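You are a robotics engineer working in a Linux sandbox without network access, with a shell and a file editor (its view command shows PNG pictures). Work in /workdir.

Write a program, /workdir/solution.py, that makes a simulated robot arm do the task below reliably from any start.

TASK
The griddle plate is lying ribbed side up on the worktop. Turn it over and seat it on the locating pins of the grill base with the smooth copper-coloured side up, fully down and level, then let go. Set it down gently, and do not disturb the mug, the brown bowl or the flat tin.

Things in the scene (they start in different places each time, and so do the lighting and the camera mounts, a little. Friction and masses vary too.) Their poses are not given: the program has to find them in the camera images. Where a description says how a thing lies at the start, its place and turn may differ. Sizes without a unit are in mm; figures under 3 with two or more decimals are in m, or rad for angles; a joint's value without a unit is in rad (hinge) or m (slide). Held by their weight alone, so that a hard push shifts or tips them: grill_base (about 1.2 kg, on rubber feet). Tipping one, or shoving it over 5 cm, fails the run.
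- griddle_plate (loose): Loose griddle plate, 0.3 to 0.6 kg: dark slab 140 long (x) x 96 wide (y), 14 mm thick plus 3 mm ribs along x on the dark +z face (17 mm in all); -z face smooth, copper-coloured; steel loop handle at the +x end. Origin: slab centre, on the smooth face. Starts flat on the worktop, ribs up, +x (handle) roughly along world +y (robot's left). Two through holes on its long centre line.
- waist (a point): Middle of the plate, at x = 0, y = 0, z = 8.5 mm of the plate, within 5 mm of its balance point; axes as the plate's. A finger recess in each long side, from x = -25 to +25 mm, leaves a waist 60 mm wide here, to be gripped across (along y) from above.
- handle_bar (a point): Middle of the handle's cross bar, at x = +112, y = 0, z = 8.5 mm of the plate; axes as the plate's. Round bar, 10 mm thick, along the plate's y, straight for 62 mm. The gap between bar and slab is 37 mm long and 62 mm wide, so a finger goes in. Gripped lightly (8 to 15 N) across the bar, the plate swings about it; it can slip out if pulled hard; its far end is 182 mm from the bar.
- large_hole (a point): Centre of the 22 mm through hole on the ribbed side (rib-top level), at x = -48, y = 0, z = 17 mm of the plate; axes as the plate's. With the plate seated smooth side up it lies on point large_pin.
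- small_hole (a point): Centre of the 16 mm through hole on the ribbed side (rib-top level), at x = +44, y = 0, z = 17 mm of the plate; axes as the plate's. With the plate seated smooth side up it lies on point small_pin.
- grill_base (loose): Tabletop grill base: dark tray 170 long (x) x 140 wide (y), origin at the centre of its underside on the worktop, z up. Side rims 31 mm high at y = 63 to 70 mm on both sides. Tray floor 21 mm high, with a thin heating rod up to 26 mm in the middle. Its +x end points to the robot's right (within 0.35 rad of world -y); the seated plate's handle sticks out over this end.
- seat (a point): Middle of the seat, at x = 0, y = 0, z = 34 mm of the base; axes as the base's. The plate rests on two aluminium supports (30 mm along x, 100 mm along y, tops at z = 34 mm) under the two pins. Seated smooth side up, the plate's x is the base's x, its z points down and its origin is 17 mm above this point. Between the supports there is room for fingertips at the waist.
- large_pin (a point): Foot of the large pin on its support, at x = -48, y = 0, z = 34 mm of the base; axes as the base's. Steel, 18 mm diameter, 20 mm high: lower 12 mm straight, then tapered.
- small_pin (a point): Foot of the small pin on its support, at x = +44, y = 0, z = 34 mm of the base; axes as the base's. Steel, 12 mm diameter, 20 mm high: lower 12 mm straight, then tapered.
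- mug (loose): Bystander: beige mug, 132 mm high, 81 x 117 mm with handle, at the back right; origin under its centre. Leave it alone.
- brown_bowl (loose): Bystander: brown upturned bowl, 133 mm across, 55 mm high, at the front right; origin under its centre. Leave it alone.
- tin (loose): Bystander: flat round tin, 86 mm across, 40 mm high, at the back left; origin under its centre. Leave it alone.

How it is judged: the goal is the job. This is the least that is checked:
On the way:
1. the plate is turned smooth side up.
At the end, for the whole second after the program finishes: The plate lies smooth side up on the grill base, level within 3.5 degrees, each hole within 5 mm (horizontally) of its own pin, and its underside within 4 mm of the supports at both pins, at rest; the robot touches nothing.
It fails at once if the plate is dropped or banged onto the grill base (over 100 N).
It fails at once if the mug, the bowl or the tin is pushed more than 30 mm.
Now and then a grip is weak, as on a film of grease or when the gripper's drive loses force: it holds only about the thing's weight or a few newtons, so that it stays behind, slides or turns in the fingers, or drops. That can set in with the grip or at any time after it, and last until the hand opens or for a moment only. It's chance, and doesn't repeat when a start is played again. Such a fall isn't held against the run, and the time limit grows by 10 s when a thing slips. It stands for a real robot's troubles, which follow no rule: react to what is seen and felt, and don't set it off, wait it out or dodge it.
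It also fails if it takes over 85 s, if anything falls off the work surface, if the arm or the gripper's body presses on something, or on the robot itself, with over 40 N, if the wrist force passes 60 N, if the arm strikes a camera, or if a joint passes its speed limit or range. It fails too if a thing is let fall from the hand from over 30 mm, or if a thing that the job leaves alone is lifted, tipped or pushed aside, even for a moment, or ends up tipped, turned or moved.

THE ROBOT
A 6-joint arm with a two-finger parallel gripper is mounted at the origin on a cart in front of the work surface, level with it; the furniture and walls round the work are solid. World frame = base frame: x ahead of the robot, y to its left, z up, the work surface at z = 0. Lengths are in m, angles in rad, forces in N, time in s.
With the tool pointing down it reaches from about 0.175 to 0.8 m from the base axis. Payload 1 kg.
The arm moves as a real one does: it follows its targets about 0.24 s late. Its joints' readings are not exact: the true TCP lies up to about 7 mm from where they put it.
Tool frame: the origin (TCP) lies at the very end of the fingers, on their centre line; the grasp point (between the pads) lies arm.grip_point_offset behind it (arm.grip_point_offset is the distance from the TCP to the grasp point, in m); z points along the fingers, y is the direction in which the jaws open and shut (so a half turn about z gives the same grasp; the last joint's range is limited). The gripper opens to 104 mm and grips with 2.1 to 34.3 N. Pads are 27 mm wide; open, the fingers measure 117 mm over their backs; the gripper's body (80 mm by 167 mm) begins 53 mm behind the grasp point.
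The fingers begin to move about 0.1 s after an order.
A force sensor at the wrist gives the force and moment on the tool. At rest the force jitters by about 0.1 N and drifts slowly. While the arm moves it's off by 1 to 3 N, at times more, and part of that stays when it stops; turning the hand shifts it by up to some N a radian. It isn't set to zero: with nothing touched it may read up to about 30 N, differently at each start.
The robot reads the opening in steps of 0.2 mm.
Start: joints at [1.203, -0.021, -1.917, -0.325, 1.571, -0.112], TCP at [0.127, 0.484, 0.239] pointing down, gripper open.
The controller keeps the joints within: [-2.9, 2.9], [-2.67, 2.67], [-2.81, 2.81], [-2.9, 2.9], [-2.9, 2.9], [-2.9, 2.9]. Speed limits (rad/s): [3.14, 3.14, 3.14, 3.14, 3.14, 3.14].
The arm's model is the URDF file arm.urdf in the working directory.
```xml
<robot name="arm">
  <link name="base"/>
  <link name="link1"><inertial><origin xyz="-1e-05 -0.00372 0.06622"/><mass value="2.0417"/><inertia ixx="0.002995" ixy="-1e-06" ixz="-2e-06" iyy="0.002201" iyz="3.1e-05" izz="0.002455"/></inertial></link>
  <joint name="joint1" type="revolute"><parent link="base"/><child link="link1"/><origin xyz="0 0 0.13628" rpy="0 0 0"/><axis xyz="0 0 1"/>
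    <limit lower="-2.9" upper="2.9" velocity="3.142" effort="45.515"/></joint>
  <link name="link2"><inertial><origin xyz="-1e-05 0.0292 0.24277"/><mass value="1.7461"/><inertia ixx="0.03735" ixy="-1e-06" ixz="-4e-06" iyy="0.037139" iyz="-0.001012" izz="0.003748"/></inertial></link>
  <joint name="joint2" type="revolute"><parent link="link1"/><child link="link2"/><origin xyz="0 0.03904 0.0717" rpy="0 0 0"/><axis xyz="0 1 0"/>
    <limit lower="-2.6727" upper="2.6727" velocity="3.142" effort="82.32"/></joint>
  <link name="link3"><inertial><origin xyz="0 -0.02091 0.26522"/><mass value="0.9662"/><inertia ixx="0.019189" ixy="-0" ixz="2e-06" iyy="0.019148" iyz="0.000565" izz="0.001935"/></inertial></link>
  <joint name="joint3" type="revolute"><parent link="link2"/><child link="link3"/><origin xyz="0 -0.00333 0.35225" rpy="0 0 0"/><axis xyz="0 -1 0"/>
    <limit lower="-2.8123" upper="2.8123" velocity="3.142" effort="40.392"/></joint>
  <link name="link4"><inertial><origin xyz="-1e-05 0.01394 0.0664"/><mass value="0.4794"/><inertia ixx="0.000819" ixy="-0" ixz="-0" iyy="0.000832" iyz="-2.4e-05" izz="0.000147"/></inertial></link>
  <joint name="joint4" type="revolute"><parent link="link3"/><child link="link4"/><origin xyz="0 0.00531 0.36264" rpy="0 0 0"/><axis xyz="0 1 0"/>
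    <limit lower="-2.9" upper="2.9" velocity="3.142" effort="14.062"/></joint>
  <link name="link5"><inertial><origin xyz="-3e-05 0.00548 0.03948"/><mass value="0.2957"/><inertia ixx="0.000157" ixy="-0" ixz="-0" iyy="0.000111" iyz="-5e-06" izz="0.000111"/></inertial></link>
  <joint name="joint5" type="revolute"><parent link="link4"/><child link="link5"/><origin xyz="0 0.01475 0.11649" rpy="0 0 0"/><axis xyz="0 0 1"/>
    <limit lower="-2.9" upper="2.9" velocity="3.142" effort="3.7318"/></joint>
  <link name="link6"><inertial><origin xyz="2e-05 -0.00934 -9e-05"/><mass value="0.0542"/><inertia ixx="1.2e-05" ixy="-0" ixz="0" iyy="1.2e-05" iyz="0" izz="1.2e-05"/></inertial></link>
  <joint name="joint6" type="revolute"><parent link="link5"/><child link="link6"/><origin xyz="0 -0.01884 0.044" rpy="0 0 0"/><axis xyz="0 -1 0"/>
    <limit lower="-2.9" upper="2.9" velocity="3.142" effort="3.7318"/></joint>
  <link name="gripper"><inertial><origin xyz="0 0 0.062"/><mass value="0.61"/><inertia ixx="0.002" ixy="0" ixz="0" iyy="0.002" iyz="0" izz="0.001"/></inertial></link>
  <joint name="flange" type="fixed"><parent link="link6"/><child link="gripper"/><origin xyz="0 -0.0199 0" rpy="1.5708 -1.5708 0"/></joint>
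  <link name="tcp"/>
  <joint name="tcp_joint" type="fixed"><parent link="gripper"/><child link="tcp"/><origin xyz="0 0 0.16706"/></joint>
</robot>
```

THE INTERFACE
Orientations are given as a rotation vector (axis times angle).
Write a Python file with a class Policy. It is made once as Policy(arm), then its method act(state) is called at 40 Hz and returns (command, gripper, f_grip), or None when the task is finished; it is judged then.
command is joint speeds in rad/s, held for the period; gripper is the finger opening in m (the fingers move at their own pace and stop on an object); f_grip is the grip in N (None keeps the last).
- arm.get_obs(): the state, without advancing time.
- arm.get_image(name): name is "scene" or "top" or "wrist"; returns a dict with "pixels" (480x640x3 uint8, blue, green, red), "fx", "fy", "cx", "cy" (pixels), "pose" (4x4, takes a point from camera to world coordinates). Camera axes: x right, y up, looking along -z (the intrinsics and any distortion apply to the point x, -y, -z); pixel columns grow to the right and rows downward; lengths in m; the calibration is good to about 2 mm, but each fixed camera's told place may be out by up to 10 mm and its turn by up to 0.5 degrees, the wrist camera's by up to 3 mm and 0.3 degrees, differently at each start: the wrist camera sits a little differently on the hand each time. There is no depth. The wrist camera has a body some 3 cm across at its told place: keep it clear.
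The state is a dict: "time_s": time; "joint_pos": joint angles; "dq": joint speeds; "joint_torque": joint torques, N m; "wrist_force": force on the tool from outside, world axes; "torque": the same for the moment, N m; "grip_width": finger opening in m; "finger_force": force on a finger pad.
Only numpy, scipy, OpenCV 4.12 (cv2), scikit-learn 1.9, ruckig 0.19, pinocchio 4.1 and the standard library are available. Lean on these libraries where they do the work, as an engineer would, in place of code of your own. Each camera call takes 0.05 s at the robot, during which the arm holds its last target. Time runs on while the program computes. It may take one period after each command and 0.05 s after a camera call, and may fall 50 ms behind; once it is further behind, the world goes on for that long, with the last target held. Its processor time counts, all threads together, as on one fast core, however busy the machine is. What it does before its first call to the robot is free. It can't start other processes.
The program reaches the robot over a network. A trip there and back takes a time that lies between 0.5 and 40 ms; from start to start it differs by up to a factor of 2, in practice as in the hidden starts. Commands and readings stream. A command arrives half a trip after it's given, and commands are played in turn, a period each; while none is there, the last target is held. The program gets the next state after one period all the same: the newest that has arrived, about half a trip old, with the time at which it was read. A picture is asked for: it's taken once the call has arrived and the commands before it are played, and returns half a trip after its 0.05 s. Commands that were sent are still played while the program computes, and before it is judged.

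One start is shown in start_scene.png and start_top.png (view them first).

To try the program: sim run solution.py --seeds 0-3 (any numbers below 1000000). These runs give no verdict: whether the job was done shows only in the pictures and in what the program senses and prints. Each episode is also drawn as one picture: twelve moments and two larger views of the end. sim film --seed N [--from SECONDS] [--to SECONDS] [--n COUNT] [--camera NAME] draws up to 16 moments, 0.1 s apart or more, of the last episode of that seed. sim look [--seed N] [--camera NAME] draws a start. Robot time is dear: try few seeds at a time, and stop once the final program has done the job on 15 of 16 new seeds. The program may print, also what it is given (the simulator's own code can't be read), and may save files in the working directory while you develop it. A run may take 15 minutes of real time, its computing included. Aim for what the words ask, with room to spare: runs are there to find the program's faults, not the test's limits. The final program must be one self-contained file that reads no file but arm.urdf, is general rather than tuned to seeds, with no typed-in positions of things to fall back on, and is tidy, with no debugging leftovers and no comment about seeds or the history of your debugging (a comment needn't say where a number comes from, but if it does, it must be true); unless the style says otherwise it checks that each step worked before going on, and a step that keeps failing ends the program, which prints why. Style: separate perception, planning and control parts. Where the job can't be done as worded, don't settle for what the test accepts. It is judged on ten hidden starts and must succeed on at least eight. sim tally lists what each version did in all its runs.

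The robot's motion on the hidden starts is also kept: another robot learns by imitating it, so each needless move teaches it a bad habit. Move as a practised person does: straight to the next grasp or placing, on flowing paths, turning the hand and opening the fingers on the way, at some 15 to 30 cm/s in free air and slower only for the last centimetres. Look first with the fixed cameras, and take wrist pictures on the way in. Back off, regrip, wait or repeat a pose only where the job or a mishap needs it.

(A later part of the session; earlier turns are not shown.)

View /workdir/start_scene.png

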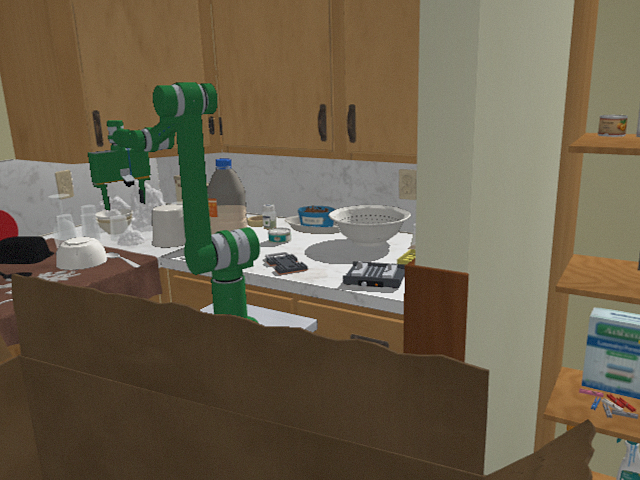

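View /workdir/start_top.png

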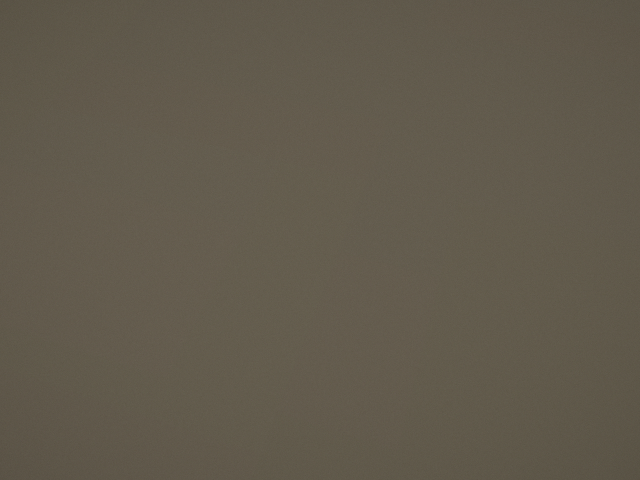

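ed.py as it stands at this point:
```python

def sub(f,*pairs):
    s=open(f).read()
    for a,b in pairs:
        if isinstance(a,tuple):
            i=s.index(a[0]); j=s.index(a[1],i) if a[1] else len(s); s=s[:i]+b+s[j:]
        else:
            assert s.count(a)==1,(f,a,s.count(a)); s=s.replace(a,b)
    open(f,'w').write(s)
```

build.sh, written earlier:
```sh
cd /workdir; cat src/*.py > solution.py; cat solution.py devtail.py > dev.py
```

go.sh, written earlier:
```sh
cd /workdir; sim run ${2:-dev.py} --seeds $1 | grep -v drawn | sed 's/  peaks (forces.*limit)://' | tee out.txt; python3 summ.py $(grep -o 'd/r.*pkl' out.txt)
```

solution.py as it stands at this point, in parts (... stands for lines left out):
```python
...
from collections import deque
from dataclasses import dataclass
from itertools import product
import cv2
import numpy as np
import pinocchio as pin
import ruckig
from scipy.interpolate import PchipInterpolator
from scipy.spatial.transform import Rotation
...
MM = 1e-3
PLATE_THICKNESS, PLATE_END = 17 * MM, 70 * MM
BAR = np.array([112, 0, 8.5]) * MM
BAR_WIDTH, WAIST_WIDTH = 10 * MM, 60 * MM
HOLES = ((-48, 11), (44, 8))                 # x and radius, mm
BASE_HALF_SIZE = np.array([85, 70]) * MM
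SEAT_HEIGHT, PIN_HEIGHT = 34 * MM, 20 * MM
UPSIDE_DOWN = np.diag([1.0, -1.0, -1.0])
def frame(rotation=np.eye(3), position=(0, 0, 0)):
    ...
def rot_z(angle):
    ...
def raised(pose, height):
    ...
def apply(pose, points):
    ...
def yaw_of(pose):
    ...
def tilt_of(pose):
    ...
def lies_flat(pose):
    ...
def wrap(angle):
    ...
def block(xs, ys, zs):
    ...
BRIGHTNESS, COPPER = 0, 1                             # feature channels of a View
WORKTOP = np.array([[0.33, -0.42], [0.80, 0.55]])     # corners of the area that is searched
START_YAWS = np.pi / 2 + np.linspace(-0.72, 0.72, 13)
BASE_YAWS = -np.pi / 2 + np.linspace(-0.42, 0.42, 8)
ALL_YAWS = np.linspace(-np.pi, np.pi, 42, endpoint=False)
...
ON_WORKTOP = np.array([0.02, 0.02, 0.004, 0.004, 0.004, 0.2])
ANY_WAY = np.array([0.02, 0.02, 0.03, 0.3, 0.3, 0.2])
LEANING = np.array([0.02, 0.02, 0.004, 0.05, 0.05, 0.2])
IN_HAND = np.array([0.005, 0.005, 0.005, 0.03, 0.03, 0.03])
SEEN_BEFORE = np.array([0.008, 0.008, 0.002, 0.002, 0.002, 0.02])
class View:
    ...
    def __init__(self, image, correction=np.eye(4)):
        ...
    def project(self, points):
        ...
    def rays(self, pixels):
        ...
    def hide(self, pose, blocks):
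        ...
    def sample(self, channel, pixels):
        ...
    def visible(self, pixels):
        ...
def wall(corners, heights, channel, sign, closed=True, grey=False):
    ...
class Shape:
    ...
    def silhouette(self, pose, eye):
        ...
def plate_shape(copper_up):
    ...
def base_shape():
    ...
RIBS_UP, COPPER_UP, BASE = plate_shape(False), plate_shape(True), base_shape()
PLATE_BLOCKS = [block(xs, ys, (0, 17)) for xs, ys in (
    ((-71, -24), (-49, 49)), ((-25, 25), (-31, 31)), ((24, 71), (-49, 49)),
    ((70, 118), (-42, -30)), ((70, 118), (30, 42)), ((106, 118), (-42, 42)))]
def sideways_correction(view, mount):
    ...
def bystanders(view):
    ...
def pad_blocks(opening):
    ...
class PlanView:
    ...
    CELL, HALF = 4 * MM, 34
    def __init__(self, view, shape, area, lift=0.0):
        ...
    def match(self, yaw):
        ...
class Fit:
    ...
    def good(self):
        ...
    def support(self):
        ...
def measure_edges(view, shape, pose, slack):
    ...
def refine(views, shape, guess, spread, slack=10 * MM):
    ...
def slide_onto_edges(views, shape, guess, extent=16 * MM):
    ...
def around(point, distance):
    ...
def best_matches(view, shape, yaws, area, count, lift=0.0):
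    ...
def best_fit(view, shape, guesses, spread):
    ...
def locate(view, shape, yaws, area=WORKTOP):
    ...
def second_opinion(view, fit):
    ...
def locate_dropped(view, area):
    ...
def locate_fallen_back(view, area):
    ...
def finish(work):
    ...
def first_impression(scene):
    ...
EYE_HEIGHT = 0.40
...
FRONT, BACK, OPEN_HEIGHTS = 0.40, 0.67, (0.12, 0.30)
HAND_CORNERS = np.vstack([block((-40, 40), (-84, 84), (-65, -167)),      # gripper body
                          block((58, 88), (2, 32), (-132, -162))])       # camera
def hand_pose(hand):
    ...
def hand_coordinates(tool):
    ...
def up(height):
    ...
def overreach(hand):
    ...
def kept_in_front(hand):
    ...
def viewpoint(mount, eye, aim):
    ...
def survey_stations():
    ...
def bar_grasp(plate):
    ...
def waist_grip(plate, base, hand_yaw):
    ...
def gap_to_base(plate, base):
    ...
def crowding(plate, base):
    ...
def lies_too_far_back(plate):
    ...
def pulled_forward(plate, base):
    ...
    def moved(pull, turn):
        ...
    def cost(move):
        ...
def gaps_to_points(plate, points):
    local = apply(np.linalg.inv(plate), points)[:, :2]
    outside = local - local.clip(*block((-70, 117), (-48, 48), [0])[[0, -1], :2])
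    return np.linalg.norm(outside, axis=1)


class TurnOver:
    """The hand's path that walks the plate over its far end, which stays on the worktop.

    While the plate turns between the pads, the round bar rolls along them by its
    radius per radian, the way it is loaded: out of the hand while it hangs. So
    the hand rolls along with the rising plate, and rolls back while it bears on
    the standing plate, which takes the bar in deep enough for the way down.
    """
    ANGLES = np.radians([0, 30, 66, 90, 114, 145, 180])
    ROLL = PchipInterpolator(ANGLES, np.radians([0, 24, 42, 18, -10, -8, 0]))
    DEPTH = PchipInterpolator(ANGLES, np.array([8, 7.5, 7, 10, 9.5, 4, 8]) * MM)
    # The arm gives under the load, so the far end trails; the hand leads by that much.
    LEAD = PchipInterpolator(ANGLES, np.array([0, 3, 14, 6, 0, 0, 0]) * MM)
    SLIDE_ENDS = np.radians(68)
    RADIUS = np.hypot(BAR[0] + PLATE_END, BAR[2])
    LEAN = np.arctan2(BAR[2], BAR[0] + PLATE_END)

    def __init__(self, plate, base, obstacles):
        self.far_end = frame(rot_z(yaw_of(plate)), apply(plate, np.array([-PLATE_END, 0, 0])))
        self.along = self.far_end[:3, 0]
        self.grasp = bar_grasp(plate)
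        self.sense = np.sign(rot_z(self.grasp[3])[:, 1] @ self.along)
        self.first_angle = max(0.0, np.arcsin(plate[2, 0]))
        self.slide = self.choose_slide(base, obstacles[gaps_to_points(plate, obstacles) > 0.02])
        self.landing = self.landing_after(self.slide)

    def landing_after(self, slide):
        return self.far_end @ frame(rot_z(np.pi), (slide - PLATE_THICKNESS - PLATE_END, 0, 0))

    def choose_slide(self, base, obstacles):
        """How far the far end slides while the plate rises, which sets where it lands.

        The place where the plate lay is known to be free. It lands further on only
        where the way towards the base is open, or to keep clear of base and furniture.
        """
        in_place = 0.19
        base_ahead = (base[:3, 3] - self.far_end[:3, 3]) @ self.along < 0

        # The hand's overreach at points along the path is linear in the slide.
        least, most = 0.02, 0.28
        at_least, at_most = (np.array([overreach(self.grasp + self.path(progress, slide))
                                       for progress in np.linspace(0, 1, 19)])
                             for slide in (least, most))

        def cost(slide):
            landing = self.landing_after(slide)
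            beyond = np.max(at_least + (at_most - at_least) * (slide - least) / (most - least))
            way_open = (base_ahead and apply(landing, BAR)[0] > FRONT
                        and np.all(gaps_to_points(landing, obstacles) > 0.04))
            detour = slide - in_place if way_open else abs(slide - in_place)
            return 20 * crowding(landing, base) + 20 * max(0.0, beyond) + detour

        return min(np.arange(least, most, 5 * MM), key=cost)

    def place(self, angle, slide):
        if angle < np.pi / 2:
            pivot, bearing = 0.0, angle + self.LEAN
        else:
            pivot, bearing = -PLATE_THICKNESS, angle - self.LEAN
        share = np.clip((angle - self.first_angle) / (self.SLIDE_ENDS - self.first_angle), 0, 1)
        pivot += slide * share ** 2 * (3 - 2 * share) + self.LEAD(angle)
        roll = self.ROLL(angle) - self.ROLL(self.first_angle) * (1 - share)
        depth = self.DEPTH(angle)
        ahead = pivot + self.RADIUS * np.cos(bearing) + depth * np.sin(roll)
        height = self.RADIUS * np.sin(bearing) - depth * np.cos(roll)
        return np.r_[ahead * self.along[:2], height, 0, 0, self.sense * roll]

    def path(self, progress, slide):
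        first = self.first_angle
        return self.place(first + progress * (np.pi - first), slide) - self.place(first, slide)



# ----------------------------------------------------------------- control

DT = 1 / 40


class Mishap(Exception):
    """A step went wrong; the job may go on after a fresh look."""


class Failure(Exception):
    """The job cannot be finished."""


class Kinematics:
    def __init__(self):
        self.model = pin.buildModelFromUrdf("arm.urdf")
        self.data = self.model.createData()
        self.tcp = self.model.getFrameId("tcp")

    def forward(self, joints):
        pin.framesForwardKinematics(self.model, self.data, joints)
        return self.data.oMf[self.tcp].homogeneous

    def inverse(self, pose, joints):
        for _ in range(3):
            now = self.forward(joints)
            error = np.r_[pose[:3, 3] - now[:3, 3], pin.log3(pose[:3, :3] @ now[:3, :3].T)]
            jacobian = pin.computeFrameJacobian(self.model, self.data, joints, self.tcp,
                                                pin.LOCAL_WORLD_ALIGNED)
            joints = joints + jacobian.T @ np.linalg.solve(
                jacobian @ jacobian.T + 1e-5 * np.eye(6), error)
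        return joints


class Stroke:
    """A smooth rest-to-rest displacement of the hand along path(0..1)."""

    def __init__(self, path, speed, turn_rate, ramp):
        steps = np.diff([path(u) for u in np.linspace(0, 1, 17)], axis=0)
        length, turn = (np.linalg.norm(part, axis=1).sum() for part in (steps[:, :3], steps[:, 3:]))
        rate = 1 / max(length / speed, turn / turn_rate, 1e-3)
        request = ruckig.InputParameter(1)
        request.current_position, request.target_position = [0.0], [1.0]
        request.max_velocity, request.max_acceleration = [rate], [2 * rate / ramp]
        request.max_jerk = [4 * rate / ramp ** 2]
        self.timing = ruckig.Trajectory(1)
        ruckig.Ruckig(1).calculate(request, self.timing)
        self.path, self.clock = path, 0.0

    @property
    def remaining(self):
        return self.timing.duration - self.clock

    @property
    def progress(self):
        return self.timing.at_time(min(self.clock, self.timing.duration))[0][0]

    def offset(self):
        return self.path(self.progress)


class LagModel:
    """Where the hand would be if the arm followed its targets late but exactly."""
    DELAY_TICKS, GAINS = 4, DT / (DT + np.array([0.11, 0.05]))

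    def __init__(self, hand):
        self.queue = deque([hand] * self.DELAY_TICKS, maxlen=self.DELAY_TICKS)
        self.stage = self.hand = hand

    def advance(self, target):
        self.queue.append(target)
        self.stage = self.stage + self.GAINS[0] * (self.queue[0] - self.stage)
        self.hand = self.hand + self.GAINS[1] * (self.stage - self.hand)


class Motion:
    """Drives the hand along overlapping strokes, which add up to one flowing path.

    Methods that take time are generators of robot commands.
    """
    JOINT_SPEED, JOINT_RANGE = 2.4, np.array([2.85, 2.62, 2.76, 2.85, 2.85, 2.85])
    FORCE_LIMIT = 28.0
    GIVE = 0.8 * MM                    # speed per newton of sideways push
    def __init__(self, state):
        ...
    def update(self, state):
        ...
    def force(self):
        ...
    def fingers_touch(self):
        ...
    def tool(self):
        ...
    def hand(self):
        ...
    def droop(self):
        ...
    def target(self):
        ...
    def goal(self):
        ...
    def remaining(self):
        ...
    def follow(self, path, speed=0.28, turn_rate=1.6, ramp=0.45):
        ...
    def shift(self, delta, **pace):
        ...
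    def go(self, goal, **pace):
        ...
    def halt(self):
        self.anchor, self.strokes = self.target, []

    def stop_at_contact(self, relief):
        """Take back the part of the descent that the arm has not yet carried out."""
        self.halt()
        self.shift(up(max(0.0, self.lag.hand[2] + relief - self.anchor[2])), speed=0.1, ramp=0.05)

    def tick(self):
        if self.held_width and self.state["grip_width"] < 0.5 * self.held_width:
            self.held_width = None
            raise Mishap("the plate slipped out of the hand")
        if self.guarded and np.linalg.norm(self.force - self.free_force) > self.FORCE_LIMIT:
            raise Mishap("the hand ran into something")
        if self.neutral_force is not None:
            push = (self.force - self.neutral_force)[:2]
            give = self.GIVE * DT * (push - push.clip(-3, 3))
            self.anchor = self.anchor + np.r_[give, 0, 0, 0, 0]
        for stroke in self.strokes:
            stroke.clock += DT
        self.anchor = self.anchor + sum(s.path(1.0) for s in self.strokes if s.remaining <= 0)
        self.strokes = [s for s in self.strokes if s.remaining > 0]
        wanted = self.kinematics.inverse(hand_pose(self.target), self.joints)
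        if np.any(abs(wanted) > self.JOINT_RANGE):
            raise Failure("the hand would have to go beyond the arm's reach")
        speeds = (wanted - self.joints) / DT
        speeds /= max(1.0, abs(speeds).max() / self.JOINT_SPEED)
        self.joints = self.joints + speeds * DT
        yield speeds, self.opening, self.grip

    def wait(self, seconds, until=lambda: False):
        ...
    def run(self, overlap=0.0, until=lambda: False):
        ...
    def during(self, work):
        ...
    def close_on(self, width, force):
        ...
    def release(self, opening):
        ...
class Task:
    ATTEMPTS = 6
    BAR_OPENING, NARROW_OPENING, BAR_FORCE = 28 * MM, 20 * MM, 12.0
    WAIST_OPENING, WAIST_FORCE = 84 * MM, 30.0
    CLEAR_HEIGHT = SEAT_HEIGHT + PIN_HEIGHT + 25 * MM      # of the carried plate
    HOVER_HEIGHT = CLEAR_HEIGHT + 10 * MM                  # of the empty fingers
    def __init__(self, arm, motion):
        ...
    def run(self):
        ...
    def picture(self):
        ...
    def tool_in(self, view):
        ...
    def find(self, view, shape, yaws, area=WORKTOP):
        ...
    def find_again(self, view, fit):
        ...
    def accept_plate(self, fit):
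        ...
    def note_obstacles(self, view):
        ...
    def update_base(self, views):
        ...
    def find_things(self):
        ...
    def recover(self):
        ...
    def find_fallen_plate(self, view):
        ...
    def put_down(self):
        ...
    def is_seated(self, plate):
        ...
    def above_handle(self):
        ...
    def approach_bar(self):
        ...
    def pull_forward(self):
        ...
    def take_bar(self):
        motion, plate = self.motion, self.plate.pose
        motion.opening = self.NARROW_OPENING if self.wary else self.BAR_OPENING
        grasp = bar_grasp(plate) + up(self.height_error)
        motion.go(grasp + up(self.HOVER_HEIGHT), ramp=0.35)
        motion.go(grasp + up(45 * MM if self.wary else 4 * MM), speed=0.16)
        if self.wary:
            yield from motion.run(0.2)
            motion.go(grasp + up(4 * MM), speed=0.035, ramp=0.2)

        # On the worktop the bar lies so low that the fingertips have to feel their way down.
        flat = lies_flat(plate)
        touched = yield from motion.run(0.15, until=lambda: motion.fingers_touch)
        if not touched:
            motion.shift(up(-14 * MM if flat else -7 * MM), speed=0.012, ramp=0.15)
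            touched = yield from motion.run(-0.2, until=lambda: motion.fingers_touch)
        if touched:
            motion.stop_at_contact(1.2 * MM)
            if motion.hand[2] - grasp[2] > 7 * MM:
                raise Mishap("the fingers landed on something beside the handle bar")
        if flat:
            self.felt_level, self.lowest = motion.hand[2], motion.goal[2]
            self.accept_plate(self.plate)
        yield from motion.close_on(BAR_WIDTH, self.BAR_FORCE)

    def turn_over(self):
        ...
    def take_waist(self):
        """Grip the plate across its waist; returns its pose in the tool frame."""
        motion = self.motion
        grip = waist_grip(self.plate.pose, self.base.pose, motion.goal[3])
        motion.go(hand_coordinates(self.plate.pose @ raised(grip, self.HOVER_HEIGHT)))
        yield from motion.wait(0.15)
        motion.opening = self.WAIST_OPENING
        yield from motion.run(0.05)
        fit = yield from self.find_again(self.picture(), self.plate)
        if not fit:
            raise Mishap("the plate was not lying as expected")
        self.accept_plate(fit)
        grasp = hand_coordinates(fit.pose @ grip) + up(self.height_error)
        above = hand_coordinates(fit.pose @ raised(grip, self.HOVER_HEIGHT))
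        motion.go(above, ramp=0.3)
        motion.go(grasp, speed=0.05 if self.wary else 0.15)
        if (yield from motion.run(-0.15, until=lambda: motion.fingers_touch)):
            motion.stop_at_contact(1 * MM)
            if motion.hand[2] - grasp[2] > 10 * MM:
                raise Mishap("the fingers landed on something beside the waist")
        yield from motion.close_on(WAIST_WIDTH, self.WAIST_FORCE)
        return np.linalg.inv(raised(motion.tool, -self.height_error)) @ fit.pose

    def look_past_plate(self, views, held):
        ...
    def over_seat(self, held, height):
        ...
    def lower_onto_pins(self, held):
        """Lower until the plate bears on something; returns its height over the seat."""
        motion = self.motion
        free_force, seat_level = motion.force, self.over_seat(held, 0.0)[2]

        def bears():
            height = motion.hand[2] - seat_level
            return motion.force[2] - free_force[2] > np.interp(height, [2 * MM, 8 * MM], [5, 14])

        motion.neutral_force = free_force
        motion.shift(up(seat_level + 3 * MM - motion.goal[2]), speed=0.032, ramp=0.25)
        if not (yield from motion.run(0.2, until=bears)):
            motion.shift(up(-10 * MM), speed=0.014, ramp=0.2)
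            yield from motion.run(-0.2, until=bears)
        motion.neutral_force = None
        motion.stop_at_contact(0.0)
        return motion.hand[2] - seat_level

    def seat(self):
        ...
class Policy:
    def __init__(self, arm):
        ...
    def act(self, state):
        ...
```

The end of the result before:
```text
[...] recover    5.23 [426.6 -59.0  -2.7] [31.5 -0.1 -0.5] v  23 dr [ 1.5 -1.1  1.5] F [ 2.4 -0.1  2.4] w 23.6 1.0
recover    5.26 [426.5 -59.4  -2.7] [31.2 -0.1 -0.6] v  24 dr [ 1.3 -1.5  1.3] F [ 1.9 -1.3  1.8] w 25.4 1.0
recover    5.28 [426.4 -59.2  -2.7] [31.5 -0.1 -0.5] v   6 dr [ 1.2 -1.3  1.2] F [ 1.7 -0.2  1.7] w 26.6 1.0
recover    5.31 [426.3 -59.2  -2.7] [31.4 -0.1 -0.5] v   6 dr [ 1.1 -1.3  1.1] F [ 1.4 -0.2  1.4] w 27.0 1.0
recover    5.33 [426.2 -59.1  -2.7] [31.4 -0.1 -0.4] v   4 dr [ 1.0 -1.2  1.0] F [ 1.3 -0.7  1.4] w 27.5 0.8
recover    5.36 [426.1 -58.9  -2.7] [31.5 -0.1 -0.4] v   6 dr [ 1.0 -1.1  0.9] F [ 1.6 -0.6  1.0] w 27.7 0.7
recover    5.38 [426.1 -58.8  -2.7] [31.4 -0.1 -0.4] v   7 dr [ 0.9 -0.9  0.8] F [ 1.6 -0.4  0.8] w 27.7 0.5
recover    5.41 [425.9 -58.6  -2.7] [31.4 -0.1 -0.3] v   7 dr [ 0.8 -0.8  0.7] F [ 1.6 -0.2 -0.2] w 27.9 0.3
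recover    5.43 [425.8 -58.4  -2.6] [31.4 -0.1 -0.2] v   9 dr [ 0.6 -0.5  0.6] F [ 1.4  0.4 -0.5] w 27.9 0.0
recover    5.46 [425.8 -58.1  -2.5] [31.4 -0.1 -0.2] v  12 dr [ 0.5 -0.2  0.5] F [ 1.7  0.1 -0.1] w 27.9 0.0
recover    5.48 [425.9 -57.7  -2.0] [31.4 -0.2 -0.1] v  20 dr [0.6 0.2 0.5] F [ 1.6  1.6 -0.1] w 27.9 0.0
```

```bash
cd /workdir && python3 - <<'E'
from ed import sub
sub('src/d_ctrl.py',("    FORCE_LIMIT = 28.0\n","    BODY_FORCE_LIMIT, FINGER_FORCE_LIMIT = 26.0, 38.0\n"),
("""        if self.guarded and np.linalg.norm(self.force - self.free_force) > self.FORCE_LIMIT:
""","""        limit = self.FINGER_FORCE_LIMIT if self.fingers_touch else self.BODY_FORCE_LIMIT
        if self.guarded and np.linalg.norm(self.force - self.free_force) > limit:
"""),
("    def tick(self):",'''    def ease_off(self):
        """Take the fingertips off what they have touched, so that they can close freely."""
        self.stop_at_contact(1.2 * MM)
        yield from self.wait(0.125)

    def tick(self):'''))
sub('src/e_task.py',("speed=0.012, ramp=0.15","speed=0.009, ramp=0.15"),("speed=0.014, ramp=0.2","speed=0.01, ramp=0.2"),
("            motion.stop_at_contact(1.2 * MM)\n","            yield from motion.ease_off()\n"),
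("            motion.stop_at_contact(1 * MM)\n","            yield from motion.ease_off()\n"))
E
sh build.sh; awk 'length>100' solution.py; sh go.sh 237,220; python3 show.py $(grep -o 'd/r.*pkl' out.txt | head -1) 4.85 5.8 1 | tail -38
```

```text
seed 237: ran (19.11 s)
 {'wrist_N': 14.26, 'joint_speed': 0.48}
  printed:
    The plate is seated.
    d/r37_913.pkl end 17.8
seed 220: ran (19.09 s, 0.06 s of it while the program computed)
 {'wrist_N': 15.57, 'joint_speed': 0.45}
  printed:
    The plate is seated.
    d/r38_692.pkl end 17.7
2 run
d/r37_913.pkl close z13 xy9 | turn_ z13 xy6 | lower z7 xy4 | relea z13 xy8 | wmin 9.5 ffmin 12.0 final err [-0.4  1.4  2.9] yaw 0.2 tilt 0.7; base moved [ 2.8 -0.2] m 0.85
d/r38_692.pkl close z14 xy9 | turn_ z11 xy8 | lower z5 xy3 | relea z10 xy5 | wmin 9.5 ffmin 12.0 final err [-0.7  1.1  0.9] yaw 0.1 tilt 0.8; base moved [-1.5  1.0] m 0.96
take_bar   4.88 [426.5 -59.0  -2.1] [31.2 -0.2 -0.3] v  11 dr [ 1.3 -1.1  1.6] F [ 0.0 -0.1 -0.2] w 27.9 0.0
take_bar   4.90 [426.5 -58.9  -2.4] [31.2 -0.2 -0.3] v  11 dr [ 1.3 -1.1  1.6] F [ 0.1 -0.6 -0.1] w 27.9 0.0
take_bar   4.92 [426.5 -58.9  -2.6] [31.2 -0.2 -0.3] v  11 dr [ 1.3 -1.0  1.6] F [-0.1 -0.4  0.1] w 27.9 0.2
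ease_off   4.95 [426.6 -58.9  -2.8] [31.4 -0.2 -0.4] v   8 dr [ 1.4 -1.0  1.7] F [-2.0 -0.1  3.6] w 27.9 2.0
ease_off   4.97 [426.7 -58.9  -2.8] [31.5 -0.2 -0.4] v   5 dr [ 1.5 -1.0  1.9] F [-4.2  0.8  7.1] w 27.9 3.6
ease_off   5.00 [426.7 -58.9  -2.8] [31.6 -0.2 -0.5] v   3 dr [ 1.5 -1.0  2.1] F [-6.2  1.6 10.5] w 27.9 5.3
ease_off   5.03 [426.7 -58.9  -2.8] [31.6 -0.2 -0.6] v   2 dr [ 1.6 -1.0  2.3] F [-7.5  1.8 12.5] w 28.1 6.3
ease_off   5.05 [426.8 -58.9  -2.8] [31.7 -0.1 -0.7] v   1 dr [ 1.6 -1.0  2.5] F [-7.7  0.8 12.5] w 28.1 6.3
close_on   5.08 [426.8 -58.8  -2.8] [31.7 -0.1 -0.7] v   1 dr [ 1.6 -1.0  2.6] F [-7.6  0.8 12.1] w 28.1 6.2
close_on   5.10 [426.7 -58.9  -2.8] [31.7 -0.1 -0.6] v   0 dr [ 1.6 -1.0  2.5] F [-7.7  1.4 12.6] w 28.1 6.4
close_on   5.12 [426.7 -58.9  -2.8] [31.6 -0.2 -0.6] v   1 dr [ 1.5 -1.0  2.3] F [-6.7  1.6 11.1] w 28.1 5.7
close_on   5.15 [426.7 -58.9  -2.8] [31.6 -0.2 -0.6] v   1 dr [ 1.5 -1.0  2.1] F [-4.8  0.9  8.9] w 28.1 4.6
close_on   5.17 [426.7 -58.9  -2.8] [31.6 -0.1 -0.6] v   2 dr [ 1.5 -1.0  1.9] F [-3.4  0.5  6.8] w 28.1 3.5
close_on   5.20 [426.5 -58.1  -2.9] [31.6 -0.2 -0.4] v  15 dr [ 1.3 -0.3  1.6] F [-7.7  1.7 11.8] w 25.9 5.8
close_on   5.22 [426.3 -56.8  -3.0] [31.7 -0.3 -0.2] v  42 dr [1.2 1.1 1.3] F [-8.3  3.4 12.2] w 21.8 6.0
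close_on   5.25 [426.5 -55.4  -2.9] [31.8 -0.4 -0.2] v  54 dr [1.4 2.5 1.2] F [-2.3  5.0  4.7] w 16.3 2.6
close_on   5.28 [426.6 -56.3  -2.8] [31.5 -0.2 -0.3] v  12 dr [1.4 1.6 1.2] F [ 2.5  0.6 -0.3] w 10.4 1.0
close_on   5.30 [426.4 -56.7  -2.8] [31.6 -0.3 -0.3] v  25 dr [1.3 1.2 1.0] F [-1.9  1.0  3.7] w 9.5 12.3
close_on   5.33 [426.4 -56.7  -2.8] [31.5 -0.3 -0.3] v   8 dr [1.2 1.2 1.0] F [-0.7  1.0  2.5] w 9.5 12.3
close_on   5.35 [426.4 -56.7  -2.8] [31.5 -0.2 -0.3] v   1 dr [1.2 1.2 0.9] F [ 1.0 -0.5  0.4] w 9.5 12.2
turn_over  5.38 [426.4 -56.7  -2.8] [31.6 -0.2 -0.3] v   1 dr [1.2 1.2 0.8] F [ 1.5 -0.6 -0.1] w 9.5 12.2
turn_over  5.40 [426.3 -56.7  -2.8] [31.6 -0.2 -0.3] v   2 dr [1.2 1.2 0.8] F [ 1.3 -0.5 -0.1] w 9.5 12.2
turn_over  5.42 [426.3 -56.7  -2.8] [31.6 -0.2 -0.3] v   2 dr [1.1 1.2 0.7] F [ 1.6 -0.4 -0.4] w 9.5 12.1
turn_over  5.45 [426.3 -56.7  -2.8] [31.6 -0.2 -0.3] v   2 dr [1.1 1.2 0.7] F [ 1.5 -0.2  0.1] w 9.5 12.1
turn_over  5.47 [426.2 -56.7  -2.8] [31.6 -0.2 -0.2] v   3 dr [1.0 1.1 0.6] F [1.2 0.2 0.2] w 9.5 12.1
turn_over  5.50 [426.1 -56.8  -2.8] [31.7 -0.1 -0.2] v   3 dr [0.9 1.1 0.6] F [ 1.3 -0.3 -0.4] w 9.5 12.1
turn_over  5.53 [426.0 -56.8  -2.8] [31.6 -0.1 -0.2] v   3 dr [0.8 1.1 0.6] F [ 1.1  0.3 -0.4] w 9.5 12.1
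turn_over  5.55 [425.9 -56.9  -2.8] [31.6 -0.1 -0.2] v   4 dr [0.7 1.0 0.5] F [ 1.0  0.5 -0.4] w 9.5 12.0
turn_over  5.58 [425.7 -57.0  -2.7] [31.6 -0.1 -0.1] v   7 dr [0.5 0.9 0.4] F [ 0.9  0.6 -1.4] w 9.5 12.0
turn_over  5.60 [425.5 -57.1  -2.7] [31.6 -0.1 -0.1] v  10 dr [0.3 0.8 0.3] F [ 1.0  0.1 -2.0] w 9.5 12.0
turn_over  5.62 [425.2 -57.2  -2.7] [31.6 -0.0 -0.0] v  12 dr [0.0 0.7 0.2] F [ 1.0 -0.4 -2.0] w 9.5 12.0
turn_over  5.65 [425.1 -57.3  -2.4] [31.5 -0.0  0.1] v  11 dr [-0.1  0.6  0.1] F [ 0.8  0.1 -1.9] w 9.5 12.0
turn_over  5.67 [425.1 -57.3  -2.0] [31.5 -0.0  0.2] v  14 dr [-0.1  0.6  0.1] F [ 1.1  0.1 -2.4] w 9.5 12.0
turn_over  5.70 [425.1 -57.3  -1.4] [31.5 -0.0  0.4] v  20 dr [-0.1  0.5  0.1] F [ 1.0  0.4 -3.2] w 9.5 12.0
turn_over  5.72 [425.0 -57.3  -0.7] [31.5 -0.0  0.6] v  26 dr [-0.1  0.5  0.2] F [ 0.8  0.6 -3.4] w 9.5 12.0
turn_over  5.75 [425.0 -57.4   0.2] [31.4 -0.0  0.8] v  33 dr [-0.1  0.4  0.2] F [ 0.1  0.5 -2.7] w 9.5 12.0
turn_over  5.78 [425.0 -57.4   1.3] [31.4 -0.0  1.1] v  41 dr [-0.0  0.2  0.2] F [ 0.1  0.5 -2.1] w 9.5 12.0
turn_over  5.80 [425.0 -57.5   2.7] [31.4  0.0  1.5] v  50 dr [ 0.0 -0.0  0.1] F [ 0.6 -0.2 -2.4] w 9.5 12.0
```

```bash
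cd /workdir && python3 show.py d/r37_913.pkl 15.4 17.0 3; sim run solution.py --seeds 300-305 | sed 's/  peaks (forces.*limit)://'; sim tally | tail -1
```

View /workdir/t.png

```text
d/r37_913.pkl
  0  0.00 scene               ribs     480.9  -159.0   1.7 yaw  120.60 tilt  0.04 -0.03 m 0.74 s 1.00 moved [-17.1 -19.0   1.7]
  0  0.00 scene               base     573.4   174.8   1.5 yaw  -91.38 tilt -0.07  0.00 m 0.77 s 1.00 moved [-8.6 -1.2  1.5]
  2  2.10 wrist  find_things  base     554.1   154.4  -3.8 yaw  -88.60 tilt  0.10  0.20 m 0.99 s 0.89 moved [ 2.7 -2.4 -3.8]
  3  3.27 wrist  approach_bar ribs     483.3  -153.6  -4.7 yaw  121.27 tilt  0.09 -0.05 m 0.90 s 0.99 moved [ 0.4 -0.6 -4.7]
  4 11.15 wrist  take_waist   copper   467.1  -129.3  -3.8 yaw  -57.99 tilt  0.09  0.03 m 0.90 s 0.95 moved [-1.1 -1.9 -3.8]
  5 14.55 wrist  seat         copper   537.2   100.8  73.9 yaw  -83.10 tilt  0.33 -0.04 m 1.00 s 0.34 moved [ 0.3  0.0 -0.1]
  5 14.55 wrist  seat         base     556.4   154.7  -4.9 yaw  -88.73 tilt  0.12  0.19 m 0.94 s 0.34 moved [ 0.3  0.3 -1.1]
  6 15.10 wrist  seat         copper   555.1   153.4  63.9 yaw  -88.57 tilt -0.01  0.13 m 1.00 s 0.34 moved [ 0.0 -0.0  0.0]
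  6 15.10 wrist  seat         base     556.9   154.2  -6.0 yaw  -88.69 tilt  0.13  0.18 m 0.85 s 0.63 moved [ 0.4 -0.5 -1.1]
  7 17.76 wrist  seat         copper   558.3   154.7  30.9 yaw  -88.52 tilt  0.59 -0.28 m 0.92 s 0.95 moved [1.5 0.5 2.9]
lower_onto 15.41 [557.4 152.0  64.3] [91.2  0.9 -0.6] v   0 dr [ 1.2 -0.3  1.6] F [0.0 0.0 0.0] w 59.7 30.0
lower_onto 15.48 [557.6 152.0  63.4] [91.2  0.9 -0.6] v  13 dr [ 1.4 -0.2  1.7] F [ 0.0  0.4 -0.5] w 59.7 30.0
lower_onto 15.56 [557.8 152.1  62.3] [91.2  0.9 -0.6] v  17 dr [ 1.6 -0.2  1.9] F [ 0.2  0.4 -0.4] w 59.7 30.0
lower_onto 15.63 [558.2 152.1  60.8] [91.2  0.9 -0.7] v  21 dr [ 2.0 -0.1  2.2] F [ 0.2  0.6 -0.2] w 59.7 30.0
lower_onto 15.71 [558.6 152.2  59.1] [91.2  0.9 -0.7] v  24 dr [2.3 0.0 2.6] F [-0.3  0.3 -0.2] w 59.7 30.0
lower_onto 15.78 [558.8 152.3  57.1] [91.2  0.9 -0.7] v  28 dr [2.6 0.1 2.8] F [-0.1 -0.0 -0.3] w 59.7 30.0
lower_onto 15.86 [558.5 152.2  54.5] [91.2  0.9 -0.7] v  36 dr [2.3 0.0 2.5] F [-0.2  0.4  0.4] w 59.7 30.0
lower_onto 15.93 [558.2 152.2  51.9] [91.2  0.9 -0.6] v  36 dr [ 1.9 -0.0  2.2] F [ 0.1 -0.1  0.5] w 59.7 30.0
lower_onto 16.01 [558.0 152.2  49.3] [91.3  0.9 -0.6] v  34 dr [ 1.8 -0.0  2.0] F [0.4 0.1 0.7] w 59.7 30.0
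lower_onto 16.08 [557.9 152.1  46.8] [91.3  0.9 -0.6] v  33 dr [ 1.6 -0.1  1.9] F [-0.2 -0.3  0.1] w 59.7 30.0
lower_onto 16.16 [557.8 152.1  44.4] [91.3  0.9 -0.6] v  33 dr [ 1.5 -0.1  1.8] F [ 0.5  0.1 -0.5] w 59.7 30.0
lower_onto 16.23 [557.7 152.1  42.0] [91.3  0.9 -0.6] v  31 dr [ 1.5 -0.1  1.7] F [ 0.3 -0.6 -0.9] w 59.7 30.0
lower_onto 16.31 [557.6 152.1  40.0] [91.3  0.9 -0.6] v  26 dr [ 1.4 -0.1  1.7] F [-0.0  0.3 -0.8] w 59.7 30.0
lower_onto 16.38 [557.6 152.1  38.4] [91.3  0.9 -0.6] v  20 dr [ 1.4 -0.1  1.7] F [-0.1 -0.0 -1.0] w 59.7 30.0
lower_onto 16.46 [557.7 152.1  37.1] [91.3  0.9 -0.6] v  16 dr [ 1.4 -0.1  1.7] F [ 0.5  0.1 -0.4] w 59.7 30.0
lower_onto 16.53 [557.7 152.1  36.1] [91.3  0.9 -0.6] v  13 dr [ 1.4 -0.1  1.7] F [-0.4  0.5  0.1] w 59.7 30.0
lower_onto 16.61 [558.0 152.3  35.9] [91.5  0.9 -0.7] v   5 dr [1.8 0.1 2.4] F [-3.3 -0.6  5.9] w 59.7 30.0
release    16.68 [558.2 152.3  35.9] [91.5  0.9 -0.7] v   2 dr [1.9 0.1 3.2] F [-7.3 -1.7 11.7] w 59.7 30.1
release    16.76 [558.5 152.4  35.9] [91.5  0.9 -0.8] v   4 dr [2.2 0.2 4.0] F [-8.6 -1.7 13.5] w 59.7 30.1
release    16.83 [559.1 152.2  35.8] [91.2  0.9 -0.9] v   7 dr [ 2.8 -0.0  3.9] F [-0.4 -0.1  3.7] w 70.8 0.0
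seat       16.91 [559.0 151.9  35.6] [91.2  0.9 -0.9] v   5 dr [ 2.8 -0.3  3.3] F [-0.0  0.1  4.7] w 76.5 0.0
seat       16.98 [558.8 151.7  35.3] [91.2  0.9 -0.8] v   5 dr [ 2.5 -0.5  2.8] F [0.7 0.5 4.4] w 77.6 0.0
seed 300: ran (18.78 s)
 {'wrist_N': 10.97, 'joint_speed': 0.59}
  printed:
    The plate is seated.
seed 301: ran (18.8 s, 0.05 s of it while the program computed)
 {'wrist_N': 11.38, 'joint_speed': 0.45}
  printed:
    The plate is seated.
seed 302: ran (19.0 s)
 {'wrist_N': 10.89, 'joint_speed': 0.45}
  printed:
    The plate is seated.
seed 303: ran (19.48 s)
 {'wrist_N': 9.61, 'joint_speed': 0.45}
  printed:
    The plate is seated.
seed 304: ran (18.23 s)
 {'wrist_N': 8.12, 'joint_speed': 0.57}
  printed:
    The plate is seated.
seed 305: ran (18.41 s)
 {'wrist_N': 11.88, 'joint_speed': 0.58}
  printed:
    The plate is seated.
seed 300 drawn, picture: /workdir/pics/film_77_300.png
seed 301 drawn, picture: /workdir/pics/film_77_301.png
seed 302 drawn, picture: /workdir/pics/film_77_302.png
seed 303 drawn, picture: /workdir/pics/film_77_303.png
seed 304 drawn, picture: /workdir/pics/film_77_304.png
seed 305 drawn, picture: /workdir/pics/film_77_305.png
6 run
version 26, solution.py as it stands: 6 runs, on seeds 300-305; peak wrist force 12 N, highest fall 0 mm, largest shift of a thing to be left alone 0 mm
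```

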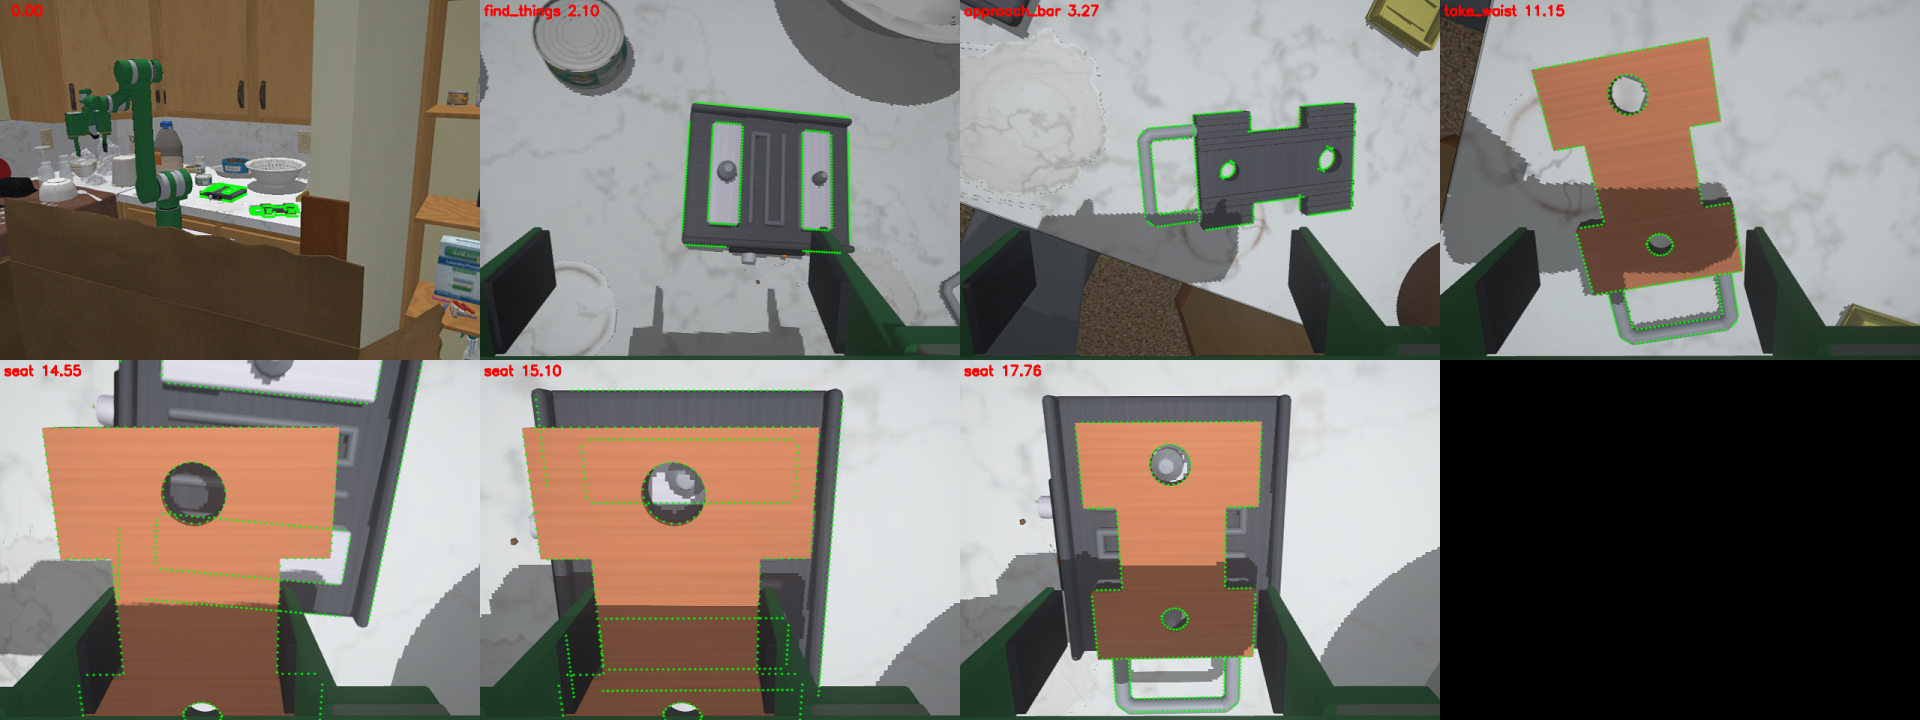

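```bash
cd /workdir && sim run solution.py --seeds 306-310 | sed 's/  peaks (forces.*limit)://' | grep -v drawn; sim tally | tail -1
```

```text
seed 306: ran (20.48 s, 0.05 s of it while the program computed)
 {'wrist_N': 11.51, 'joint_speed': 0.46}
  printed:
    The plate is seated.
seed 307: ran (18.52 s, 0.06 s of it while the program computed)
 {'wrist_N': 10.7, 'joint_speed': 0.57}
  printed:
    The plate is seated.
seed 308: ran (18.86 s)
 {'wrist_N': 10.74, 'joint_speed': 0.44}
  printed:
    The plate is seated.
seed 309: ran (19.02 s, 0.06 s of it while the program computed)
 {'wrist_N': 12.1, 'joint_speed': 0.46}
  printed:
    The plate is seated.
seed 310: ran (18.23 s)
 {'wrist_N': 11.29, 'joint_speed': 0.57}
  printed:
    The plate is seated.
5 run
version 26, solution.py as it stands: 11 runs, on seeds 300-310; peak wrist force 12 N, highest fall 0 mm, largest shift of a thing to be left alone 0 mm
```

```bash
cd /workdir && sim run solution.py --seeds 311-315 | sed 's/  peaks (forces.*limit)://' | grep -v drawn; sim tally | tail -11; python3 - <<'E'
import cv2,numpy as np,glob,os
W=[]
for s in range(300,316):
    f=max(glob.glob(f'pics/film_*_{s}.png'),key=os.path.getmtime)
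    W.append(cv2.putText(cv2.resize(cv2.imread(f)[675:,:600],(480,360),interpolation=cv2.INTER_AREA),str(s),(400,25),0,.8,(0,0,255),2))
cv2.imwrite('t.png',np.vstack([np.hstack(W[i:i+4]) for i in range(0,16,4)]))
E
```

View /workdir/t.png

```text
seed 311: ran (24.86 s, 0.07 s of it while the program computed)
 {'wrist_N': 7.61, 'joint_speed': 0.59}
  printed:
    The plate is seated.
seed 312: ran (18.35 s)
 {'wrist_N': 10.53, 'joint_speed': 0.59}
  printed:
    The plate is seated.
seed 313: ran (18.55 s)
 {'wrist_N': 10.82, 'joint_speed': 0.57}
  printed:
    The plate is seated.
seed 314: ran (19.91 s)
 {'wrist_N': 10.87, 'joint_speed': 0.44}
  printed:
    The plate is seated.
seed 315: ran (19.92 s, 0.14 s of it while the program computed)
 {'wrist_N': 11.87, 'joint_speed': 0.56}
  printed:
    The plate is seated.
5 run
version 16, dev_inj.py: 3 runs, on seeds 3,5-6; peak wrist force 16 N, highest fall 20 mm, largest shift of a thing to be left alone 6 mm
version 17, solution.py: 10 runs, on seeds 100-109; peak wrist force 41 N, highest fall 1 mm, largest shift of a thing to be left alone 0 mm
version 18, dev.py: 1 runs, on seeds 106; peak wrist force 41 N, highest fall 0 mm, largest shift of a thing to be left alone 0 mm
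version 19, dev.py: 2 runs, on seeds 106,236; peak wrist force 13 N, highest fall 1 mm, largest shift of a thing to be left alone 0 mm
version 20, solution.py: 11 runs, on seeds 219-229; peak wrist force 38 N, highest fall 1 mm, largest shift of a thing to be left alone 0 mm
version 21, dev1.py: 1 runs, on seeds 226; peak wrist force 17 N, highest fall 0 mm, largest shift of a thing to be left alone 0 mm
version 22, dev.py: 1 runs, on seeds 226; peak wrist force 18 N, highest fall 0 mm, largest shift of a thing to be left alone 0 mm
version 23, solution.py: 11 runs, on seeds 230-235,237-241; peak wrist force 29 N, highest fall 1 mm, largest shift of a thing to be left alone 0 mm
version 24, dev1.py: 1 runs, on seeds 237; peak wrist force 29 N, highest fall 0 mm, largest shift of a thing to be left alone 0 mm
version 25, dev.py: 2 runs, on seeds 220,237; peak wrist force 16 N, highest fall 0 mm, largest shift of a thing to be left alone 0 mm
version 26, solution.py as it stands: 16 runs, on seeds 300-315; peak wrist force 12 N, highest fall 0 mm, largest shift of a thing to be left alone 0 mm
```

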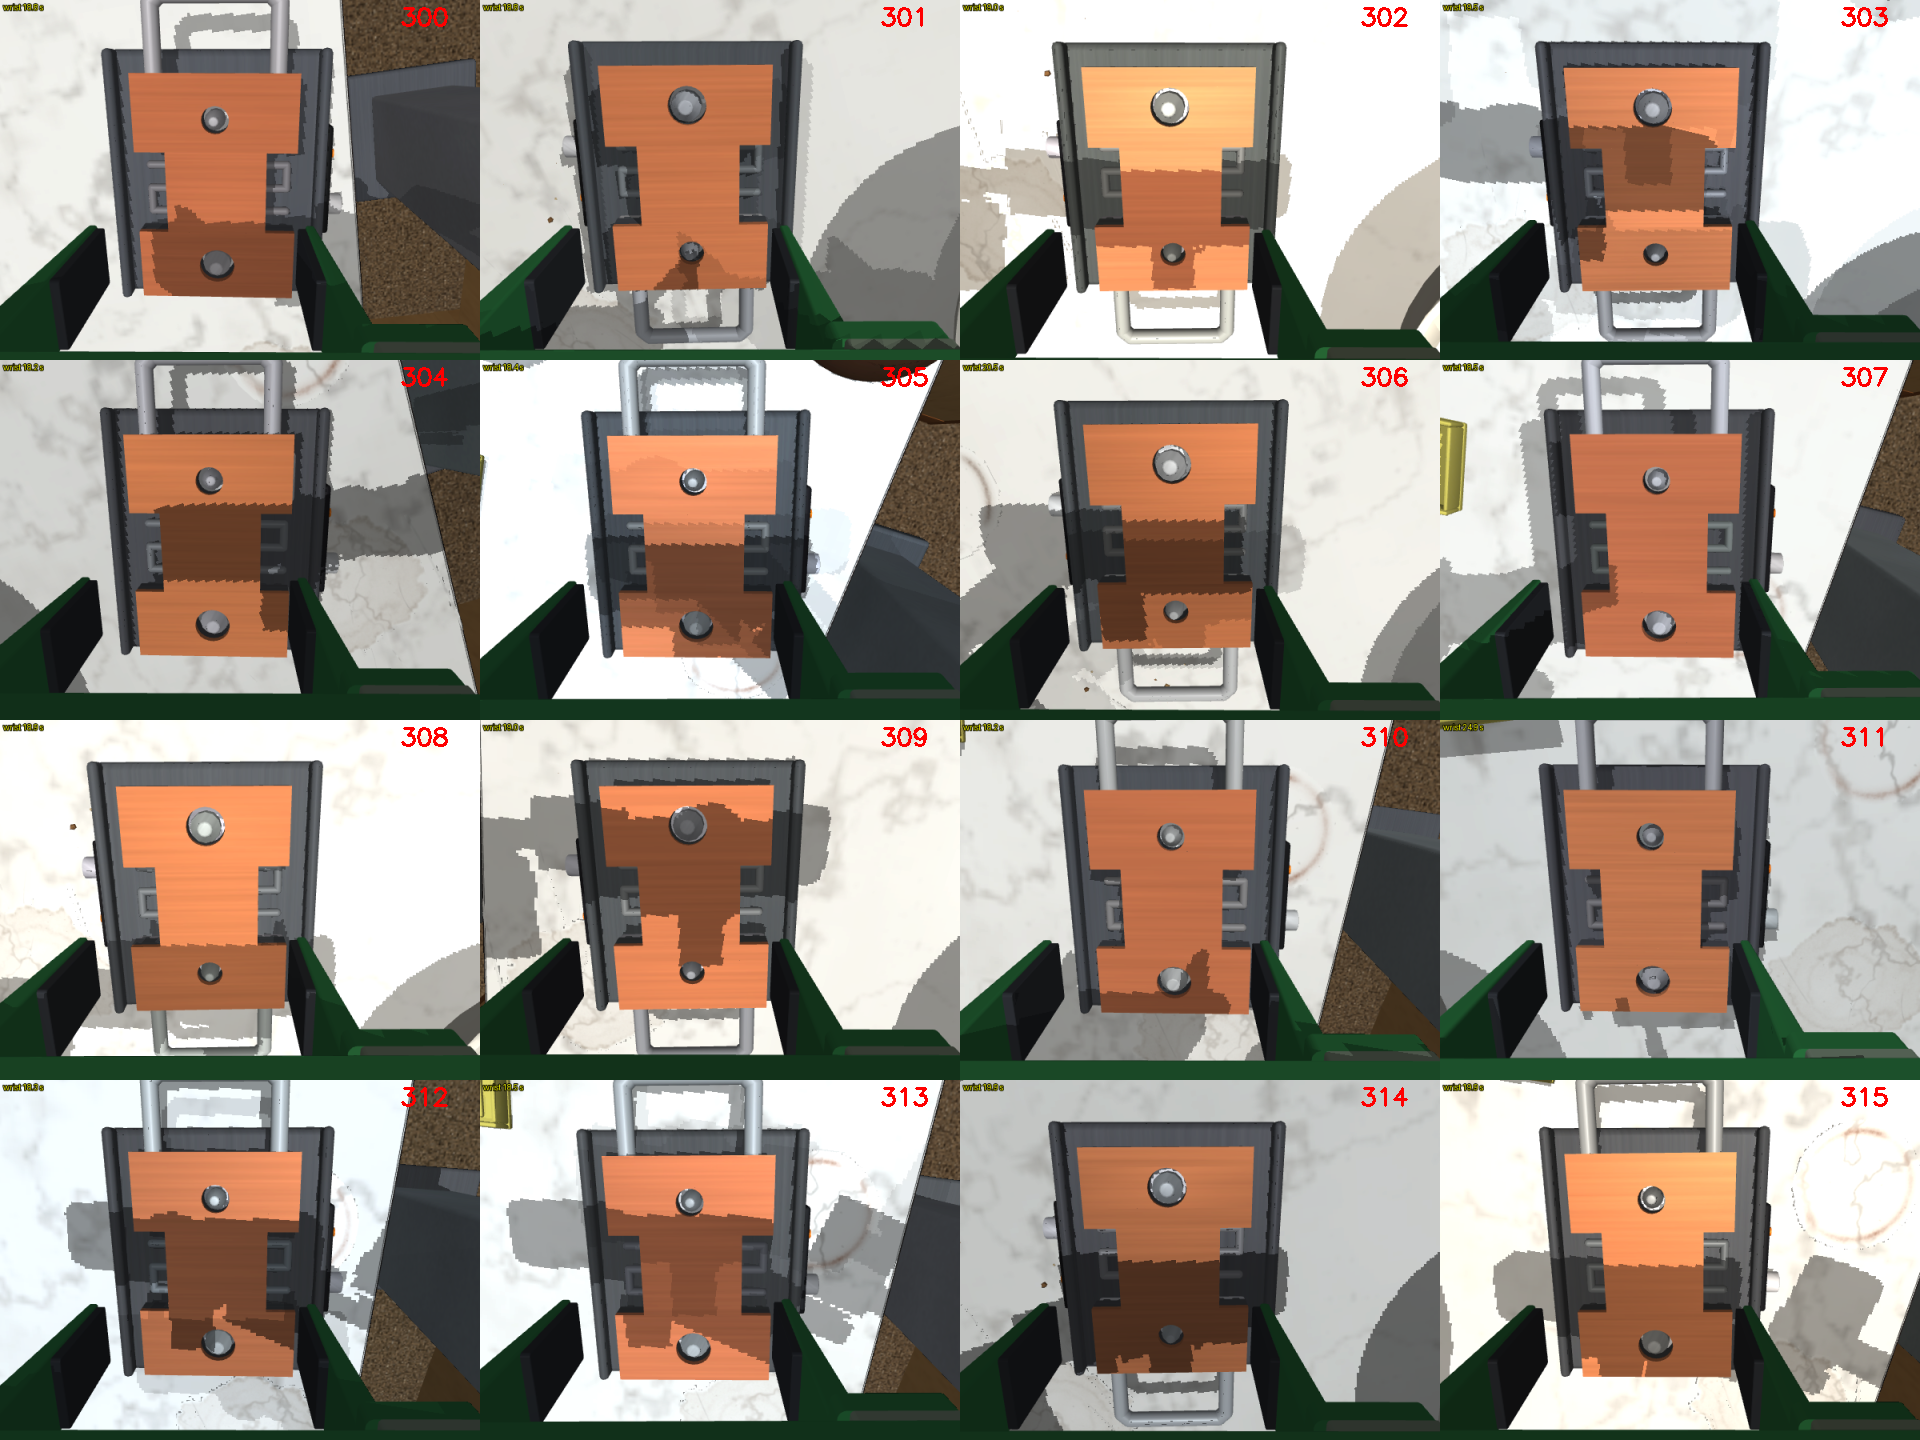

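```bash
cd /workdir && grep -niE 'seed|debug|pickle|open\(|TODO' solution.py; grep -nE '^(import|from)|print\(' solution.py; wc -l solution.py; sim tally | tail -1
```

```text
9:from collections import deque
10:from dataclasses import dataclass
11:from itertools import product
13:import cv2
14:import numpy as np
15:import pinocchio as pin
16:import ruckig
17:from scipy.interpolate import PchipInterpolator
18:from scipy.spatial.transform import Rotation
839:                    print("The plate is seated.")
842:                    print(f"At {self.motion.state['time_s']:.1f} s {mishap}.")
845:                        print("The plate is seated.")
849:            print(f"Giving up: {reason}.")
1150:            print("The holes missed the pins.")
1174 solution.py
version 26, solution.py as it stands: 16 runs, on seeds 300-315; peak wrist force 12 N, highest fall 0 mm, largest shift of a thing to be left alone 0 mm
```

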